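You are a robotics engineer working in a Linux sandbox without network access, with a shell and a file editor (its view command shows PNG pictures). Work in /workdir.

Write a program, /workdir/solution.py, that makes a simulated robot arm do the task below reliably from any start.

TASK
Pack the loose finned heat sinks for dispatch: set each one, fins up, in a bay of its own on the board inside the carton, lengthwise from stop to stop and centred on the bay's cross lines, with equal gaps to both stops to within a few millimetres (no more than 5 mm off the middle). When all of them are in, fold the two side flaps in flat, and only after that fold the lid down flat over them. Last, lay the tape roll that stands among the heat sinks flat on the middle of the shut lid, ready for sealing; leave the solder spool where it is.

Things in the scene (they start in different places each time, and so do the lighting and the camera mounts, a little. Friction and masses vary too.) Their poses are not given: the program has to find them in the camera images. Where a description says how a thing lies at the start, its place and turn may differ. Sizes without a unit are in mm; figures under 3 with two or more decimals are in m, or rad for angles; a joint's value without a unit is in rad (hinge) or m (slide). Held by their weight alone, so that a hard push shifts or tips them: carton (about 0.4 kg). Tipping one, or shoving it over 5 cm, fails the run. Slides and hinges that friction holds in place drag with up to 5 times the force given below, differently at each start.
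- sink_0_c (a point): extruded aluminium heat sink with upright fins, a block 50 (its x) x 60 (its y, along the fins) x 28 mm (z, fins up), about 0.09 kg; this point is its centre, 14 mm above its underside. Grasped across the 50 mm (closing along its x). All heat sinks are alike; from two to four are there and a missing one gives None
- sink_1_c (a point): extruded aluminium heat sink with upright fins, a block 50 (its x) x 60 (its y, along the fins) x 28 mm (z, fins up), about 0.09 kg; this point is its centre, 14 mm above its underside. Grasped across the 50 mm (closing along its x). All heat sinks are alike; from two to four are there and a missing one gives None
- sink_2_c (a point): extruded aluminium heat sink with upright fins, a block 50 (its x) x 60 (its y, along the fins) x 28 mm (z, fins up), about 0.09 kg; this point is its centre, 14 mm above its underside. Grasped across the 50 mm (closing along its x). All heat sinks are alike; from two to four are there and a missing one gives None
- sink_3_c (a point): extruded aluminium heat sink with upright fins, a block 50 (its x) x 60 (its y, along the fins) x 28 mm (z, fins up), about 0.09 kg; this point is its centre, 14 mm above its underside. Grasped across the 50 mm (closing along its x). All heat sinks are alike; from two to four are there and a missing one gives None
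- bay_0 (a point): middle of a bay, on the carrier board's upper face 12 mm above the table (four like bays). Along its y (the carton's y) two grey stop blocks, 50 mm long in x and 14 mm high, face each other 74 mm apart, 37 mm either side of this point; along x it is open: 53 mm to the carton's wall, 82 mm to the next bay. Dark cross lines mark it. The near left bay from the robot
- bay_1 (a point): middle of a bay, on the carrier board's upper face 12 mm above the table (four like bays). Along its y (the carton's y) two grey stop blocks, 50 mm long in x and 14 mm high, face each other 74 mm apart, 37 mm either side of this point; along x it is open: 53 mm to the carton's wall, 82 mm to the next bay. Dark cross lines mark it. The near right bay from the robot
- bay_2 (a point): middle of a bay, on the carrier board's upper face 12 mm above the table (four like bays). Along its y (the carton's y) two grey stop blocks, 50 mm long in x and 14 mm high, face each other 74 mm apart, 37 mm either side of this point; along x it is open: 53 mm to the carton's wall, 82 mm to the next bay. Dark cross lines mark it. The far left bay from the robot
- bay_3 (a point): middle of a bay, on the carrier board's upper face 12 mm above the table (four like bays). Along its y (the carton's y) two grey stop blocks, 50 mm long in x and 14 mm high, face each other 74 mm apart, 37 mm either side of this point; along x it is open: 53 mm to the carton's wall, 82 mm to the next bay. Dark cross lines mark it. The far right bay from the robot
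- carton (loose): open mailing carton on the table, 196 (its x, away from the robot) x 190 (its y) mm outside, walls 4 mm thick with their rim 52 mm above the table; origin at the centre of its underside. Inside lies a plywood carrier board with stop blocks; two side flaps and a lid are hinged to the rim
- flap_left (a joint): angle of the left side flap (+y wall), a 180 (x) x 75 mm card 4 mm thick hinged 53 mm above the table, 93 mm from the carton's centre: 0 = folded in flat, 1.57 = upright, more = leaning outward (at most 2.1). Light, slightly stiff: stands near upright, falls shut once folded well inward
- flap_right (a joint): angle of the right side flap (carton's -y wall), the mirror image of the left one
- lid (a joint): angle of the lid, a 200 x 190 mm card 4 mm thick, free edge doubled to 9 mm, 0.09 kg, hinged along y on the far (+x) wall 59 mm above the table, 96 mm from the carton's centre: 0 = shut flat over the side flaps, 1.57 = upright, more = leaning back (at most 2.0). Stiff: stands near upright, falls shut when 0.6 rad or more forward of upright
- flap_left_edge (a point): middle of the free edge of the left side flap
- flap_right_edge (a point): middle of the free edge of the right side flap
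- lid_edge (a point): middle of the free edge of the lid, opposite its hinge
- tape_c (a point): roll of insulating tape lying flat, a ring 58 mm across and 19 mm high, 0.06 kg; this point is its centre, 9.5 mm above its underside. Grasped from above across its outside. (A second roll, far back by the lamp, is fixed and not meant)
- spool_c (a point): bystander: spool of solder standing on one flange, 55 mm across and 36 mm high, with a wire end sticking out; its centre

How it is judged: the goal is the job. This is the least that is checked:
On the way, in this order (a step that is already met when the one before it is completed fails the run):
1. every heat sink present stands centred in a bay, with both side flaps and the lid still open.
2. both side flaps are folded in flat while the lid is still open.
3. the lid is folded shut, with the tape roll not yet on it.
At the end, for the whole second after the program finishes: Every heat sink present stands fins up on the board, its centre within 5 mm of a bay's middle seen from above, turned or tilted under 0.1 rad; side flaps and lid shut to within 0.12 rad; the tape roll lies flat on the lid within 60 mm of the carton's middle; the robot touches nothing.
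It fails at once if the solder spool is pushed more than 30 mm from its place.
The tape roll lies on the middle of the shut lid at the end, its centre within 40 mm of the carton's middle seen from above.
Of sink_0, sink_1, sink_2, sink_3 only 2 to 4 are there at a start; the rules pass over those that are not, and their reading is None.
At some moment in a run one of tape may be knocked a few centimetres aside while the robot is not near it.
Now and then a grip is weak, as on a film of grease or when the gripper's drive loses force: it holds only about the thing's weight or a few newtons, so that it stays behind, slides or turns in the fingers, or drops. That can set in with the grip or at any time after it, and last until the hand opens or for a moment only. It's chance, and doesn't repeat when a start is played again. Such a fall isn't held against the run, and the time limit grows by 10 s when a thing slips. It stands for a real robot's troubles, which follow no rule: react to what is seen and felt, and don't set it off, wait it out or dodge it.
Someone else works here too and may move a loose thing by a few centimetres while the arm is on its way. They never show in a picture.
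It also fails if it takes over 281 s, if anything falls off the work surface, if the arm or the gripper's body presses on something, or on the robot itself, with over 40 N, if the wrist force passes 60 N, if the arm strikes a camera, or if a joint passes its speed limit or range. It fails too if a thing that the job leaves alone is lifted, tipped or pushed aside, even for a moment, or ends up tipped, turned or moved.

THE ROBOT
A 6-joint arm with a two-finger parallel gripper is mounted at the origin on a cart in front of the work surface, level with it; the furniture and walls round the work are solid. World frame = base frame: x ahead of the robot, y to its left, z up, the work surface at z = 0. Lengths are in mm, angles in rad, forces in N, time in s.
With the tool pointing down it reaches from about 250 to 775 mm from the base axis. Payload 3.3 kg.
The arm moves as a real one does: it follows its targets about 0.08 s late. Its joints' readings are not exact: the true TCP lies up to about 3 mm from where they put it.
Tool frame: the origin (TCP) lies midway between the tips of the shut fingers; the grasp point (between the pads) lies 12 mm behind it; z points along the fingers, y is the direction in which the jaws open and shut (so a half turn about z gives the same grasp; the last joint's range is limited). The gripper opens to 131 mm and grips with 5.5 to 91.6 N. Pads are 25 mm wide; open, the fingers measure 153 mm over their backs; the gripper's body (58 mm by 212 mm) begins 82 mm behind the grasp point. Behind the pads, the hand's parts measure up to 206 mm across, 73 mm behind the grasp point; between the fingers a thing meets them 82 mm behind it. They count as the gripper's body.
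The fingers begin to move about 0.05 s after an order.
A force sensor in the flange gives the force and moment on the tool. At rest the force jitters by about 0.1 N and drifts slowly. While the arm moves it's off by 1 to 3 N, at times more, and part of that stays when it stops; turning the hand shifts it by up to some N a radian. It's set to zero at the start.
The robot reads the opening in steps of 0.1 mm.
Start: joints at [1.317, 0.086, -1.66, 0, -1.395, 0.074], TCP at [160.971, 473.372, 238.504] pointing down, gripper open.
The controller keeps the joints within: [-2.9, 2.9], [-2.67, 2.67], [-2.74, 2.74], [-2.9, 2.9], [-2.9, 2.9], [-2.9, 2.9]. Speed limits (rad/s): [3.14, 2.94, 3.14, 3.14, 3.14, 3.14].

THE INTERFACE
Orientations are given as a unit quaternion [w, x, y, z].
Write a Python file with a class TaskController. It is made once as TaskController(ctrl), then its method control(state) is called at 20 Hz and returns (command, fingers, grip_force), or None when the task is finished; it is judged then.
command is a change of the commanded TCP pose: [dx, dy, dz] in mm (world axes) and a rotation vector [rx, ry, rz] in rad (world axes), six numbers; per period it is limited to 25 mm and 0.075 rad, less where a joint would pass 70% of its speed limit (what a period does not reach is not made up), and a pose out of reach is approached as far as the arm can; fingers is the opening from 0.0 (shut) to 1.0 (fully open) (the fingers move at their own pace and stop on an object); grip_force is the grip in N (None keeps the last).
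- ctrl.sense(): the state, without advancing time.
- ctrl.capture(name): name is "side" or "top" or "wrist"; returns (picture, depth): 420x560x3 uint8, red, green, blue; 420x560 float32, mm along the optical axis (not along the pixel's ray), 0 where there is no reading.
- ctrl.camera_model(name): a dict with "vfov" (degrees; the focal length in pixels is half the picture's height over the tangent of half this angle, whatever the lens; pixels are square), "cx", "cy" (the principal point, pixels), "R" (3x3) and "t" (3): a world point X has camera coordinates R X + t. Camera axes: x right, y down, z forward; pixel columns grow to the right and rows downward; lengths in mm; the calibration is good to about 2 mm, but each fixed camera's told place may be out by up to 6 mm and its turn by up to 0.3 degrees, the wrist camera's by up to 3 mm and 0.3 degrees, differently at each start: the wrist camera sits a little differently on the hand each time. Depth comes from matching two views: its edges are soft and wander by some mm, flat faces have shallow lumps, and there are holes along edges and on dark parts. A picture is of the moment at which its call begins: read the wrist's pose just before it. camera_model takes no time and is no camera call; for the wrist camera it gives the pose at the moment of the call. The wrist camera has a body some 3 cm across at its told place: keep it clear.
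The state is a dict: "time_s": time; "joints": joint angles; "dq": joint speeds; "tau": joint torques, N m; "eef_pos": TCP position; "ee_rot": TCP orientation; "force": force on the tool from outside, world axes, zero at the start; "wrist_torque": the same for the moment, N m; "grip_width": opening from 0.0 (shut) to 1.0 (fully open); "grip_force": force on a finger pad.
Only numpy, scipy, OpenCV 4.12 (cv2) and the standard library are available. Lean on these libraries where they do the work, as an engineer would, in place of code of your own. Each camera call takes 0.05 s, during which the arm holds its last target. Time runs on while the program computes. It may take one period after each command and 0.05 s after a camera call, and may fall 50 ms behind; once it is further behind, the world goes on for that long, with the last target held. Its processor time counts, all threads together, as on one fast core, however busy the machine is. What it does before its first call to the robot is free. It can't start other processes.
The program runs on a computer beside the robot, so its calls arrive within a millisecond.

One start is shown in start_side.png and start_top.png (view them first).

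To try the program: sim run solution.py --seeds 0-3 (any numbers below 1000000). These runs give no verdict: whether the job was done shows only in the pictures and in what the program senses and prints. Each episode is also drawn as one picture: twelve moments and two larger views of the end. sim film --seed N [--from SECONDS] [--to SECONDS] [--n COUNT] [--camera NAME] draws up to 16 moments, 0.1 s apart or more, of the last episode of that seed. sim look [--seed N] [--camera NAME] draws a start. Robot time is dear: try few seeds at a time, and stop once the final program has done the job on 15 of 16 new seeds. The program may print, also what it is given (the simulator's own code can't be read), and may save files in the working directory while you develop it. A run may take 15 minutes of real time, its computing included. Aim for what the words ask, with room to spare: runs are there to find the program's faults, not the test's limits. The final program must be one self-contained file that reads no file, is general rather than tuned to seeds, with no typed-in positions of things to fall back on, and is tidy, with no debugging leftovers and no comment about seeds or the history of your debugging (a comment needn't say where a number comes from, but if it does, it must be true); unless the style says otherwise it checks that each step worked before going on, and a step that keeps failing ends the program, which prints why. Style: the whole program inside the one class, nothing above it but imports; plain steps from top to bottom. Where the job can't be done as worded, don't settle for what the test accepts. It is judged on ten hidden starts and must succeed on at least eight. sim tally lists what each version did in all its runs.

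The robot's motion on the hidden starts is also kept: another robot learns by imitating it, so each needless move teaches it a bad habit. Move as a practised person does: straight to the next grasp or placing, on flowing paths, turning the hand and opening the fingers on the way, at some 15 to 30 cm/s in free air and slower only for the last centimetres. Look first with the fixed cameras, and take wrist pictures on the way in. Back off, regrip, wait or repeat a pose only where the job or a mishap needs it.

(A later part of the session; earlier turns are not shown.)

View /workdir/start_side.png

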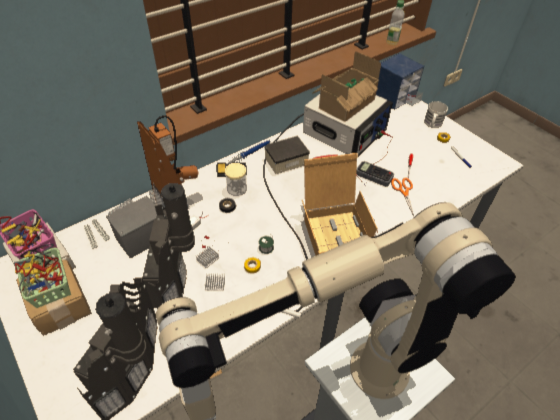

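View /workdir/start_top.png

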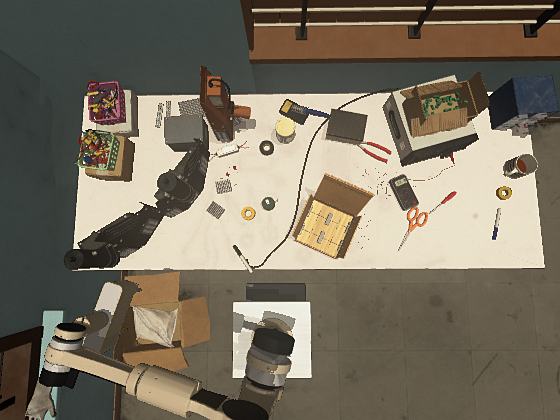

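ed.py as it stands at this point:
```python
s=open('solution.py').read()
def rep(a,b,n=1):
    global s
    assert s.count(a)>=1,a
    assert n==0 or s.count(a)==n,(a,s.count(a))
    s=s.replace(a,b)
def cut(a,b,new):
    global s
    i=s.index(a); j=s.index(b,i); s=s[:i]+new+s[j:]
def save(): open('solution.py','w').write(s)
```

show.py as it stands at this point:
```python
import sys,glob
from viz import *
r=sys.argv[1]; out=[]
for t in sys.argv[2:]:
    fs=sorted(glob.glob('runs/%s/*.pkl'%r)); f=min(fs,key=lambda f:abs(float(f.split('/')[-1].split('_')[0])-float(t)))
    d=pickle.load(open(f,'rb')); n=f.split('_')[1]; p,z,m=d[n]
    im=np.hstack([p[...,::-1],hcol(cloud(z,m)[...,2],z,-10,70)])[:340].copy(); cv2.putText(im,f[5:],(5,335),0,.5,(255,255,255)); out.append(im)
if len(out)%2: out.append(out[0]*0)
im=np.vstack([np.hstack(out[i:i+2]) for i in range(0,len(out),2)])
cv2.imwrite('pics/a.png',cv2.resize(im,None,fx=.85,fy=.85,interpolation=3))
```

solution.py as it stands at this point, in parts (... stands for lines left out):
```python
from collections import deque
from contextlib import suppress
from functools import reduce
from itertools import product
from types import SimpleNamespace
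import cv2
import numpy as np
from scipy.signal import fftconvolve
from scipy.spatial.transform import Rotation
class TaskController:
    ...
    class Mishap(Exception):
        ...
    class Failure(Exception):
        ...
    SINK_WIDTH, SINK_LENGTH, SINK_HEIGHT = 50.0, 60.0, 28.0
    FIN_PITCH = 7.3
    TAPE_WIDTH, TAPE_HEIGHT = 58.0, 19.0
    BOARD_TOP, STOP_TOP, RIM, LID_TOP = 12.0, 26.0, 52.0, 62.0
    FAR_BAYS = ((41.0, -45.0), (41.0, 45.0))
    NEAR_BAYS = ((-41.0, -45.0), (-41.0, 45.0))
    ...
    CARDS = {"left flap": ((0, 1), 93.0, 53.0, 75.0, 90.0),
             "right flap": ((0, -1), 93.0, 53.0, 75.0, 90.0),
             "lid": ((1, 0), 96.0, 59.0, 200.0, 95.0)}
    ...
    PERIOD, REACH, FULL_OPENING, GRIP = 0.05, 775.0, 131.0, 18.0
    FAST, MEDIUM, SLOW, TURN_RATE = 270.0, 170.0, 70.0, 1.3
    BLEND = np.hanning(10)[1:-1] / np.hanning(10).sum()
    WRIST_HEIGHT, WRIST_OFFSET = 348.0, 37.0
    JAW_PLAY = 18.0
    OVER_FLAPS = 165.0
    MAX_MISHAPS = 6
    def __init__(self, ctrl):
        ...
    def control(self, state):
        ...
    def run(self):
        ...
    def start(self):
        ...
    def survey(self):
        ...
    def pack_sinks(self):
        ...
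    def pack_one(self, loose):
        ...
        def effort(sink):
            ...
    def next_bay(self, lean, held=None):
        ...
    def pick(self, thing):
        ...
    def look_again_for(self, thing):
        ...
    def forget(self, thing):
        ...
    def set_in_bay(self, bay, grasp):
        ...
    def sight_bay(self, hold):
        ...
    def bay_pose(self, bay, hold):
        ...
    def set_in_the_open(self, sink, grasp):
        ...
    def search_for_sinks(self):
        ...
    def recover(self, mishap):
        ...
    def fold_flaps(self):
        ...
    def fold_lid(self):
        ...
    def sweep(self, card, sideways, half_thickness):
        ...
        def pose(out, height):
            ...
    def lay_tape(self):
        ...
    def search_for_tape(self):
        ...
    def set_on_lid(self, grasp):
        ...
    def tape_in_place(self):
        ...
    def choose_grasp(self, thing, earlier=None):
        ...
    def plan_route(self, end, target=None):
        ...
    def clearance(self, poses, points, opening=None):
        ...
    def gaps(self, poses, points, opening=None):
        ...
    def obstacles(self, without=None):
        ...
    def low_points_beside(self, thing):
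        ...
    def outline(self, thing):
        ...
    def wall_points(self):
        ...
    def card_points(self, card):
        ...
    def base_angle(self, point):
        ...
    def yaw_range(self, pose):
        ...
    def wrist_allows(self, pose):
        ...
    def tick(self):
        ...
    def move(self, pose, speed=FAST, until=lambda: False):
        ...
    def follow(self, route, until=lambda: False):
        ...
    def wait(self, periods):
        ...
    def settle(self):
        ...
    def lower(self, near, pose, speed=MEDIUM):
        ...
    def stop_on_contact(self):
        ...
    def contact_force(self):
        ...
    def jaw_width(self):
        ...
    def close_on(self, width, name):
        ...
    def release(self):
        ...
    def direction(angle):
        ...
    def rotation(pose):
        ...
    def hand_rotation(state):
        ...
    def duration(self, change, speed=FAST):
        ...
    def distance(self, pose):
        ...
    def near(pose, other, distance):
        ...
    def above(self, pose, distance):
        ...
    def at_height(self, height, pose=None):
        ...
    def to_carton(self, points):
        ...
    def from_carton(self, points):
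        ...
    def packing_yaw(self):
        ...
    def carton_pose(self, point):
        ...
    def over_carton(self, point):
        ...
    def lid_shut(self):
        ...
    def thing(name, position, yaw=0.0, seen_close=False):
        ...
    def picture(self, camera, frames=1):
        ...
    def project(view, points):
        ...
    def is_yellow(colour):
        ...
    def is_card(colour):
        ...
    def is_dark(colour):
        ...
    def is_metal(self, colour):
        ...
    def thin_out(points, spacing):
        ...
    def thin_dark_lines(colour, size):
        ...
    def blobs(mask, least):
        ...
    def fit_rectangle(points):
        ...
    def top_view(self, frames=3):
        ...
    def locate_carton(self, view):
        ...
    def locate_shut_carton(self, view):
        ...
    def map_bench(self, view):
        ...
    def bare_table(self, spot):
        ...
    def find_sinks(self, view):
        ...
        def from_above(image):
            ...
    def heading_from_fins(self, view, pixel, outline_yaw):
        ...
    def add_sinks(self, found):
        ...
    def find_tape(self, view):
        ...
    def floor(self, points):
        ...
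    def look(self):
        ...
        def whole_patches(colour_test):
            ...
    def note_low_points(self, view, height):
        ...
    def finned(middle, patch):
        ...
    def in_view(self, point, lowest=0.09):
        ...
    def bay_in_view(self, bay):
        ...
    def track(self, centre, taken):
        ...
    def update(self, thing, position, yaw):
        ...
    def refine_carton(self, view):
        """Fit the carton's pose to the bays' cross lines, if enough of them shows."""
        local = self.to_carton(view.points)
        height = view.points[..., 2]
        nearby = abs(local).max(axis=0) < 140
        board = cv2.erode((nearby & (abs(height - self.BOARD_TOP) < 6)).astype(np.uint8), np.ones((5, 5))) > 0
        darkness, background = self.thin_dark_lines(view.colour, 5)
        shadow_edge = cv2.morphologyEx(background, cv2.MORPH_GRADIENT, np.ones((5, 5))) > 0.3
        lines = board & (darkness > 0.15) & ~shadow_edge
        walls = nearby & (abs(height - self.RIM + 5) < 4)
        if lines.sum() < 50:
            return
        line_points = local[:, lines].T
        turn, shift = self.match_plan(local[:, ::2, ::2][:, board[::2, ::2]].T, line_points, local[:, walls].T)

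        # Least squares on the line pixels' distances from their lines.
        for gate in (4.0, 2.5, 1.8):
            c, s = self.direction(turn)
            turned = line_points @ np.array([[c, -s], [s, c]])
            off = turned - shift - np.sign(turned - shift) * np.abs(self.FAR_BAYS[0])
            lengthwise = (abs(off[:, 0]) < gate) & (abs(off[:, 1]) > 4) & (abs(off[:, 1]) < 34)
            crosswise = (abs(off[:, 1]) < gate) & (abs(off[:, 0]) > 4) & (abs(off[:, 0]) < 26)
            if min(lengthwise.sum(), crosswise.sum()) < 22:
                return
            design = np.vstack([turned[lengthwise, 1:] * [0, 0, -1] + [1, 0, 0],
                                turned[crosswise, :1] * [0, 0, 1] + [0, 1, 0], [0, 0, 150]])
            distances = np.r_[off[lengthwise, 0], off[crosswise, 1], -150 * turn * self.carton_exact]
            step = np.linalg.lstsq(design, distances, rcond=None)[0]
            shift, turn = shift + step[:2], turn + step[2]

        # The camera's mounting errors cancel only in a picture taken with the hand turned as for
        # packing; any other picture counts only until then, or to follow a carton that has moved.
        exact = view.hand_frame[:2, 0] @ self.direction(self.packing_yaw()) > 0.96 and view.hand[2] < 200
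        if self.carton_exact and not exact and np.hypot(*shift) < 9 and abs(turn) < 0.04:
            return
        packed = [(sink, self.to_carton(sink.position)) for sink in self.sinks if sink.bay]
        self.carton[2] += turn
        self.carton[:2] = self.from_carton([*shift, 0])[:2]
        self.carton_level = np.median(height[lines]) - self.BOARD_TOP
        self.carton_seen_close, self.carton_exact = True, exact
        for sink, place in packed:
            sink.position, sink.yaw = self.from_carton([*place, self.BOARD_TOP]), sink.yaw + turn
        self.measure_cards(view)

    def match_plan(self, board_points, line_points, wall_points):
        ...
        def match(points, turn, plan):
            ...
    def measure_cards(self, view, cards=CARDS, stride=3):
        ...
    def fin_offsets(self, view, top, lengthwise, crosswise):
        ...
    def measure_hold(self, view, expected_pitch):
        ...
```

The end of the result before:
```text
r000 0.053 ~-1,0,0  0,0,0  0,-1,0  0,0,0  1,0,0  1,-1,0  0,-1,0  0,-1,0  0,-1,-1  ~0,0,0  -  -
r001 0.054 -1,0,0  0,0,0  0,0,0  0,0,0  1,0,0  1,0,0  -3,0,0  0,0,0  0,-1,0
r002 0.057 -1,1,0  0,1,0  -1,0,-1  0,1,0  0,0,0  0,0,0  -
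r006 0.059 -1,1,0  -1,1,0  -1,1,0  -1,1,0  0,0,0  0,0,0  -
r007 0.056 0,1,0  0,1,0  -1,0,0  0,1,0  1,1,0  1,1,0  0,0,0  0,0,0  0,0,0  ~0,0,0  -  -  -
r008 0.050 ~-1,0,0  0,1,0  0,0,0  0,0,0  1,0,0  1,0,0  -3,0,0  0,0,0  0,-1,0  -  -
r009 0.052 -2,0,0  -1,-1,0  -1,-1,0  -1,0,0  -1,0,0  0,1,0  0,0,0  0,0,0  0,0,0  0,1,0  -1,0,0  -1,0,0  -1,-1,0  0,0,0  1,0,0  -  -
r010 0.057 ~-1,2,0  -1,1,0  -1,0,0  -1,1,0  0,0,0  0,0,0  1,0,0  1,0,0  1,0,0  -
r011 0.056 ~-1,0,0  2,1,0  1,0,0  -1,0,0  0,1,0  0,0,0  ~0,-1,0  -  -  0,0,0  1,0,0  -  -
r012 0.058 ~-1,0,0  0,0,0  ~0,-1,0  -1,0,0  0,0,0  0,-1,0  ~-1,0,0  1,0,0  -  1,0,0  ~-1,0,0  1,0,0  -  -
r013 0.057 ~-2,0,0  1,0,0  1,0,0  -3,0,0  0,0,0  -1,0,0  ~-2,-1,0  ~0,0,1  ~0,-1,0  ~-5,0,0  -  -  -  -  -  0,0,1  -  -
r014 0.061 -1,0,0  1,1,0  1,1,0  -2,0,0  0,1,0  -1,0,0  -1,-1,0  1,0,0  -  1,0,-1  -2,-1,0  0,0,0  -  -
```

```bash
cd /workdir; cat > p11.py <<'E'
from ed import *
rep('''        exact = view.hand_frame[:2, 0] @ self.direction(self.packing_yaw()) > 0.96 and view.hand[2] < 200
''','''        heading = np.arctan2(view.hand_frame[1, 0], view.hand_frame[0, 0])
        exact = abs(heading - self.packing_yaw() - turn) < 0.15 and view.hand[2] < 200
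''')
save()
E
python3 p11.py; cat > inj.py <<'E'

_D=TaskController
class TaskController(_D):
    MAX_MISHAPS=12
    plan=None
    def control(s,st):
        r=super().control(st)
        if s.plan is None:
            s.plan=list(PLAN); s.left=0; s.carry=0; s.was=False
        if r is None: return r
        if s.held_width and not s.was: s.carry+=1
        s.was=bool(s.held_width)
        p=st['eef_pos']; y=s.to_carton(p)[1]
        if s.held_width and s.plan and not s.left:
            k=s.plan[0]
            if s.held_width==58: k=TAPE; 
            if (k=='table' and p[2]>110 and y>150) or (k=='high' and p[2]>150 and y>130) or (k=='flap' and y<135) or (k=='in' and y<70) or (k=='low' and y<70 and p[2]<90):
                s.left=4; s.plan.pop(0); print('drop',k,round(st['time_s'],1),s.to_carton(p),p[2])
                if s.held_width==58: s.plan=[]
            elif k=='skip' and y<70 and p[2]<40: s.plan.pop(0)
        if s.left: s.left-=1; return r[0],(58 if s.lid_shut()==False else 64)/131,r[2]
        return r
E
cat > goi.sh <<'E'
(cat solution.py devtail.py inj.py; echo "PLAN=$2"; echo "TAPE='$3'") > devi.py; sim run devi.py --seeds $1
E
sh goi.sh 9-11 "['table','high','skip','low','in','x']" flap
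```

```text
seed 9: ran (36.45 s)
  peaks (forces smoothed over 0.04 s; joint_speed as a share of its limit): {'wrist_N': 27.18, 'joint_speed': 0.51}; upsets: ['carton was moved 22 mm at 10.3 s']
  printed:
    runs/r016
    drop table 4.7 [-45.33 360.74] 111.1858567474977
    drop high 5.0 [-43.81 283.39] 154.80406989484212
    5.0 s: the load slipped out of the fingers
    drop low 11.7 [-42.33 -43.97] 34.575859343439156
    drop in 11.9 [-42.28 -43.99] 23.392730597810434
    drop flap 32.9 [-26.73 127.74] 112.62908170094813
    33.3 s: the load slipped out of the fingers
    Stopped: the tape roll is lost or no longer lies flat
    n 2 err [array([-1.56,  1.79, -0.01]), array([-1.05,  0.58, -0.  ])] tape None [0.   0.   0.03]
seed 10: ran (6.45 s, 0.2 s of it while the program computed)
  peaks (forces smoothed over 0.04 s; joint_speed as a share of its limit): {'wrist_N': 4.47, 'joint_speed': 0.47}
  printed:
    runs/r015
    Stopped: the bays' cross lines are not to be seen
    n 3 err [None, None] tape [-181.75 -198.27] [2.1  2.1  1.58]
seed 11: ran (45.34 s, 0.19 s of it while the program computed)
  peaks (forces smoothed over 0.04 s; joint_speed as a share of its limit): {'wrist_N': 13.46, 'joint_speed': 0.55}; upsets: ['tape knocked at 30.2 s']
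  printed:
    runs/r017
    drop table 5.5 [  2.96 283.65] 111.76791574687148
    drop high 5.8 [ -5.06 217.85] 157.3232412817925
    6.2 s: the load slipped out of the fingers
    10.3 s: the load slipped out of the fingers
    drop low 21.6 [-40.5  -45.34] 33.52931587926378
    drop in 21.8 [-41.07 -44.47] 23.314858653968958
    drop flap 41.7 [-50.16 127.93] 108.09189026177016
    42.1 s: the load slipped out of the fingers
    Stopped: the tape roll is lost or no longer lies flat
    n 2 err [array([ 7.9 , 10.41,  0.01]), array([ 5.95, 10.54, -0.01])] tape None [0.03 0.02 0.02]
seed 9 drawn, picture: /workdir/pics/film_27_9.png
seed 10 drawn, picture: /workdir/pics/film_27_10.png
seed 11 drawn, picture: /workdir/pics/film_27_11.png
3 run
```

```bash
cd /workdir; cut -c1-230 runs/r015/log.txt; grep -v cards runs/r016/log.txt| awk '$1>4&&$1<16||$1>30' | cut -c1-230;echo; grep -v cards runs/r017/log.txt| awk '$1>5' | cut -c1-200; python3 show.py r016 5.5 10.3 11 12.8 34 36;  cp pics/a.png pics/b.png; python3 show.py r017 7 11 43 45; cp pics/a.png pics/c.png; python3 show.py r015 0.1 5;python3 -c "
import cv2,numpy as np
cv2.imwrite('pics/b.png',np.vstack([cv2.imread('pics/%s.png'%k) for k in 'bca']))"
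```

View /workdir/pics/b.png

```text
0.00 cards [2.1  2.1  1.58]
0.00 survey [388.81 421.25   0.99] {'left flap': 2.1, 'right flap': 2.1, 'lid': np.float64(1.57906044491747)} [(array([368., 265.,   0.]), np.float64(0.52)), (array([492.,  69.,   0.]), np.float64(2.49)), (array([640.,   9.,   0.]
0.00 route [array([368.  , 265.  , 127.  ,   0.52,   0.  ,   0.  ])] 0.008
1.35 look [287.72 346.3  171.77] [('h', array([361.13, 254.42,  -3.32]), 0.46, None, '')]
1.35 route [array([361.13, 254.42, 123.68,   0.46,   0.  ,   0.  ])] 0.008
1.85 look [357.8  263.29 125.14] [('t', array([454.53, 160.62,  -2.83]), 0.0, None, ''), ('h', array([360.37, 259.1 ,  -2.83]), 0.47, None, '')]
2.20 look [362.69 256.41  71.75] [('t', array([454.95, 160.53,  -2.49]), 0.0, None, ''), ('h', array([360.38, 259.25,  -2.49]), 0.47, None, '')]
3.10 close [360.38 259.25   9.51   0.47   0.     0.  ]
3.35 closed 49.82753468516543
3.70 picked namespace(pose=array([360.38, 259.25,   9.51,   0.47,   0.  ,   0.  ]), height=12, width=50.0, direct=True, cost=np.float64(1.0754851865067618), room=np.float64(18.875574111938477))
3.70 route [array([416.66, 368.85, 175.  ,  -0.21,   0.31,   0.  ]), array([446.97, 427.87, 175.  ,  -0.58,   0.48,   0.  ])] 0.016
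4.15 carton False [388.81 421.25] 0.990 0.0
4.15 hold namespace(centre=array([ 1.17,  0.  , -2.15]), pitch=np.float64(-0.0), roll=0.0)
4.15 route [array([446.03, 428.57, 175.  ,  -0.58,   0.48,   0.  ])] 0.004
5.10 carton False [388.81 421.25] 0.990 0.0
5.10 hold namespace(centre=array([ 1.14,  0.  , -2.07]), pitch=np.float64(-0.0), roll=0.0)
4.10 picked namespace(pose=array([539.18, 208.61,  13.14,   0.92,   0.  ,  -0.3 ]), height=12, width=50.0, direct=True, cost=np.float64(4.209507088621297), room=np.float64(31.000755310058594))
4.10 route [array([491.23,  10.36, 175.  ,  -0.16,   0.  ,  -0.3 ]), array([ 435.38, -265.81,  175.  ,   -1.79,    0.  ,   -0.3 ])] 0.012
5.05 MISHAP the load slipped out of the fingers
5.50 look [489.14   3.95 175.52] []
5.50 route [array([420.  ,  97.  , 127.  ,  -1.48,   0.  ,   0.  ])] 0.008
6.80 look [422.3   92.34 121.92] [('h', array([488.23,  83.47,   0.27]), 0.19, None, ''), ('h', array([410.06,  93.82,   0.27]), 2.19, None, '')]
6.80 route [array([410.06,  93.82,  67.27,  -0.95,   0.  ,   0.  ])] 0.008
7.50 look [410.54  92.76  62.07] [('h', array([488.19,  82.36,   0.54]), 0.2, None, ''), ('h', array([410.24,  93.26,   0.54]), 2.19, None, '')]
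8.40 close [410.24  93.26  12.54  -0.95   0.     0.  ]
8.65 closed 49.82753468516543
9.00 picked namespace(pose=array([410.24,  93.26,  12.54,  -0.95,   0.  ,   0.  ]), height=12, width=50.0, direct=True, cost=np.float64(3.2425444484806203), room=np.float64(4.369098663330078))
9.00 route [array([420.34, -50.14, 175.  ,  -1.29,   0.  ,   0.  ]), array([ 435.5 , -265.24,  175.  ,   -1.79,    0.  ,    0.  ])] 0.019
10.30 carton False [ 472.27 -234.34] -0.233 0.5
10.30 hold namespace(centre=array([ 1.72,  0.  , -4.38]), pitch=np.float64(-0.0), roll=0.0)
10.30 route [array([ 422.39, -267.  ,  175.  ,   -1.8 ,    0.  ,    0.  ])] 0.012
10.95 carton True [ 454.49 -243.77] -0.228 0.9
10.95 hold namespace(centre=array([ 1.68,  0.  , -4.38]), pitch=np.float64(-0.0), roll=0.0)
12.05 release [ 404.76 -276.72   23.71   -1.8     0.      0.  ] [-1.51 -0.37 -2.48] [-3.75  0.42 -0.18]
12.85 carton True [ 455.33 -243.39] -0.228 0.8
12.85 look [ 401.35 -276.23   91.65] [('h', array([ 404.1 , -275.84,   12.6 ]), 1.35, (-41.0, -45.0), array([-42.56, -43.21]))]
12.85 route [array([ 417.28, -222.86,  165.  ,   -1.5 ,    0.  ,    0.  ]), array([488.19,  82.36, 127.54,   0.2 ,   0.  ,   0.  ])] 0.012
14.70 look [484.1   72.76 121.85] [('h', array([486.91,  82.42,   0.87]), 0.2, None, '')]
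15.05 look [488.23  80.9   73.3 ] [('h', array([486.92,  82.2 ,   0.96]), 0.21, None, '')]
15.95 close [486.92  82.2   12.96   0.21   0.     0.  ]
30.55 close [472.58 294.53   9.56  -1.8    0.     0.3 ]
30.80 closed 54.35731056563501
31.15 picked namespace(pose=array([472.58, 294.53,   9.56,  -1.8 ,   0.  ,   0.3 ]), height=8.4, width=58.0, direct=True, cost=np.float64(1.5), room=np.float64(14.264652252197266))
31.15 route [array([ 456.19, -165.92,  117.03,   -1.8 ,    0.  ,    0.3 ]), array([ 454.01, -244.13,  117.03,   -1.8 ,    0.  ,    0.3 ])] 0.024
33.30 MISHAP the load slipped out of the fingers
34.00 look [ 453.8  -251.05  163.7 ] []
34.00 route [array([ 443.68, -200.62,  240.63,   -1.8 ,    0.  ,    0.  ])] 0.008
34.95 look [ 445.06 -202.79  243.02] []

6.17 MISHAP the load slipped out of the fingers
6.62 carton False [ 460.52 -229.92] -0.454 -3.3
6.62 look [ 467.28 -164.84  179.1 ] []
6.62 route [array([672.18, 153.75, 123.03,  -1.58,   0.  ,   0.17])] 0.008
8.32 look [667.1  148.51 116.71] [('h', array([674.57, 178.33,  -1.44]), 0.01, None, '')]
8.72 look [673.4  165.98  64.31] [('h', array([674.66, 177.65,  -1.21]), 3.14, None, '')]
9.62 close [674.66 177.65  10.79  -1.58   0.     0.17]
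9.88 closed 59.893703308431164
10.22 picked namespace(pose=array([674.66, 177.65,  10.79,  -1.58,   0.  ,   0.17]), height=12, width=60.0, direct=False, cost=np.float64(11.376555960541271), room=np.float64(25.303848266601562))
10.22 route [array([510.05,  72.5 ,  72.64,  -1.58,   0.  ,   0.17])] 0.012
10.32 MISHAP the load slipped out of the fingers
10.97 look [670.88 163.62 110.81] [('t', array([506.44, 224.23,  -1.39]), 0.0, None, ''), ('h', array([668.84, 176.76,  -1.39]), 0.01, None, '')]
10.97 route [array([668.95, 157.3 , 123.95,  -1.56,   0.  ,   0.17])] 0.008
11.32 look [669.35 163.37 113.11] [('t', array([506.35, 224.2 ,  -1.39]), 0.0, None, ''), ('h', array([668.36, 176.99,  -1.39]), 0.01, None, '')]
11.68 look [669.97 163.45  72.21] [('h', array([669.19, 177.44,  -1.28]), 0.03, None, '')]
12.57 close [669.19 177.44  10.72  -1.54   0.     0.17]
12.82 closed 60.01953041622199
13.18 picked namespace(pose=array([669.19, 177.44,  10.72,  -1.54,   0.  ,   0.17]), height=12, width=60.0, direct=False, cost=np.float64(11.422615712343003), room=np.float64(24.796829223632812))
13.18 route [array([504.97,  72.3 ,  72.64,  -1.54,   0.  ,   0.17])] 0.008
14.93 release [504.65  82.44  13.5   -1.54   0.     0.17] [-0.02  0.15  0.26] [0.03 2.26 0.37]
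15.53 route [array([504.65,  82.44, 127.  ,   0.03,   0.  ,   0.  ])] 0.004
16.98 look [505.25  82.63 121.89] [('t', array([504.26, 219.08,  -2.89]), 0.0, None, ''), ('h', array([532.2 , -26.69,  -2.89]), 2.13, None, ''), ('h', array([499.74,  74.06,  -2.89]), 0.03, None, '')
17.38 look [502.96  81.48  68.07] [('t', array([505.15, 218.77,  -2.55]), 0.0, None, ''), ('h', array([532.49, -26.64,  -2.55]), 2.12, None, ''), ('h', array([500.39,  74.09,  -2.55]), 3.14, None, '')
18.27 close [500.39  74.09   9.45  -0.     0.     0.  ]
18.52 closed 49.953361792956244
18.88 picked namespace(pose=array([500.39,  74.09,   9.45,  -0.  ,   0.  ,   0.  ]), height=12, width=50.0, direct=True, cost=np.float64(2.1557790996917396), room=np.float64(21.195114135742188))
18.88 route [array([ 485.65, -152.29,  215.  ,   -1.32,    0.  ,    0.  ]), array([ 403.94, -252.4 ,  175.  ,   -2.02,    0.  ,    0.  ])] 0.016
19.98 carton False [ 460.52 -229.92] -0.454 -3.3
19.98 hold namespace(centre=array([ 0.95,  0.  , -2.34]), pitch=np.float64(-0.0), roll=0.0)
19.98 route [array([ 404.36, -251.54,  175.  ,   -2.02,    0.  ,    0.  ])] 0.012
20.93 carton True [ 463.58 -230.81] -0.455 -3.0
20.93 hold namespace(centre=array([ 1.01,  0.  , -2.39]), pitch=np.float64(-0.0), roll=0.0)
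21.93 release [ 407.41 -252.28   21.81   -2.03    0.      0.  ] [-0.16 -0.19  0.53] [0.49 2.88 0.38]
22.77 carton True [ 464.73 -230.78] -0.446 -2.7
22.77 look [ 405.36 -251.     92.99] [('h', array([ 409.01, -252.7 ,    8.85]), 1.12, (-41.0, -45.0), array([-40.83, -43.79]))]
22.77 route [array([482.07, -94.85, 165.  ,  -1.37,   0.  ,  -0.11]), array([522.27, -10.08, 122.79,  -1.02,   0.  ,  -0.17])] 0.016
24.12 look [520.61 -15.67 124.1 ] [('h', array([534.57, -20.59,  -4.03]), 2.1, None, '')]
24.52 look [528.97 -12.93  65.26] [('h', array([534.62, -21.25,  -3.59]), 2.12, None, '')]
25.43 close [534.62 -21.25   8.41  -1.03   0.    -0.17]
25.68 closed 49.82753468516543
26.02 picked namespace(pose=array([534.62, -21.25,   8.41,  -1.03,   0.  ,  -0.17]), height=12, width=50.0, direct=True, cost=np.float64(1.9114256826197091), room=np.float64(15.718402862548828))
26.02 route [array([496.4 , -76.66, 175.  ,  -1.42,   0.  ,  -0.17]), array([ 446.98, -172.81,  175.  ,   -2.02,    0.  ,   -0.17])] 0.023
26.98 carton True [ 464.73 -230.78] -0.446 -2.7
26.98 hold namespace(centre=array([ 1.6 ,  0.  , -1.59]), pitch=np.float64(0.17), roll=0.0)
26.98 route [array([ 447.68, -171.33,  175.  ,   -2.02,    0.  ,   -0.17])] 0.008
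27.59 carton True [ 461.96 -231.1 ] -0.456 -3.9
27.59 hold namespace(centre=array([ 1.71,  0.  , -1.76]), pitch=np.float64(0.17), roll=0.0)
28.59 release [ 445.56 -171.4    21.23   -2.03    0.     -0.17] [-0.02  0.27  0.39] [ 0.03  3.13 -0.47]
29.44 carton True [ 463.24 -231.77] -0.457 -3.9
29.44 look [ 448.34 -163.72  101.23] [('h', array([ 407.28, -253.05,    8.14]), 1.11, (-41.0, -45.0), array([-40.83, -43.79])), ('h', array([ 445.29, -171.31,    8.59]), 1.12, (-41.0, 45.0), array([-4
36.84 route [array([485.51, 234.19, 120.7 ,  -1.64,   0.  ,   0.17])] 0.004
38.24 look [482.04 227.24 116.88] [('t', array([491.84, 255.62,  -2.19]), 0.0, None, '')]
38.64 look [489.82 245.66  62.98] [('t', array([491.63, 254.92,  -1.78]), 0.0, None, '')]
39.54 close [491.63 254.92   5.58  -1.64   0.     0.17]
39.79 closed 54.860618996798294
40.14 picked namespace(pose=array([491.63, 254.92,   5.58,  -1.64,   0.  ,   0.17]), height=7.36, width=58.0, direct=True, cost=np.float64(0.8500000000000001), room=np.float64(20.999656677246094))
40.14 route [array([ 458.05, -164.4 ,  111.5 ,   -1.64,    0.  ,    0.17]), array([ 452.24, -236.62,  111.5 ,   -1.64,    0.  ,    0.17])] 0.016
42.14 MISHAP the load slipped out of the fingers
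42.89 look [ 452.01 -243.27  165.29] []
42.89 route [array([ 451.94, -191.9 ,  236.14,   -2.03,    0.  ,    0.  ])] 0.008
43.84 look [ 451.26 -193.08  237.04] []
```

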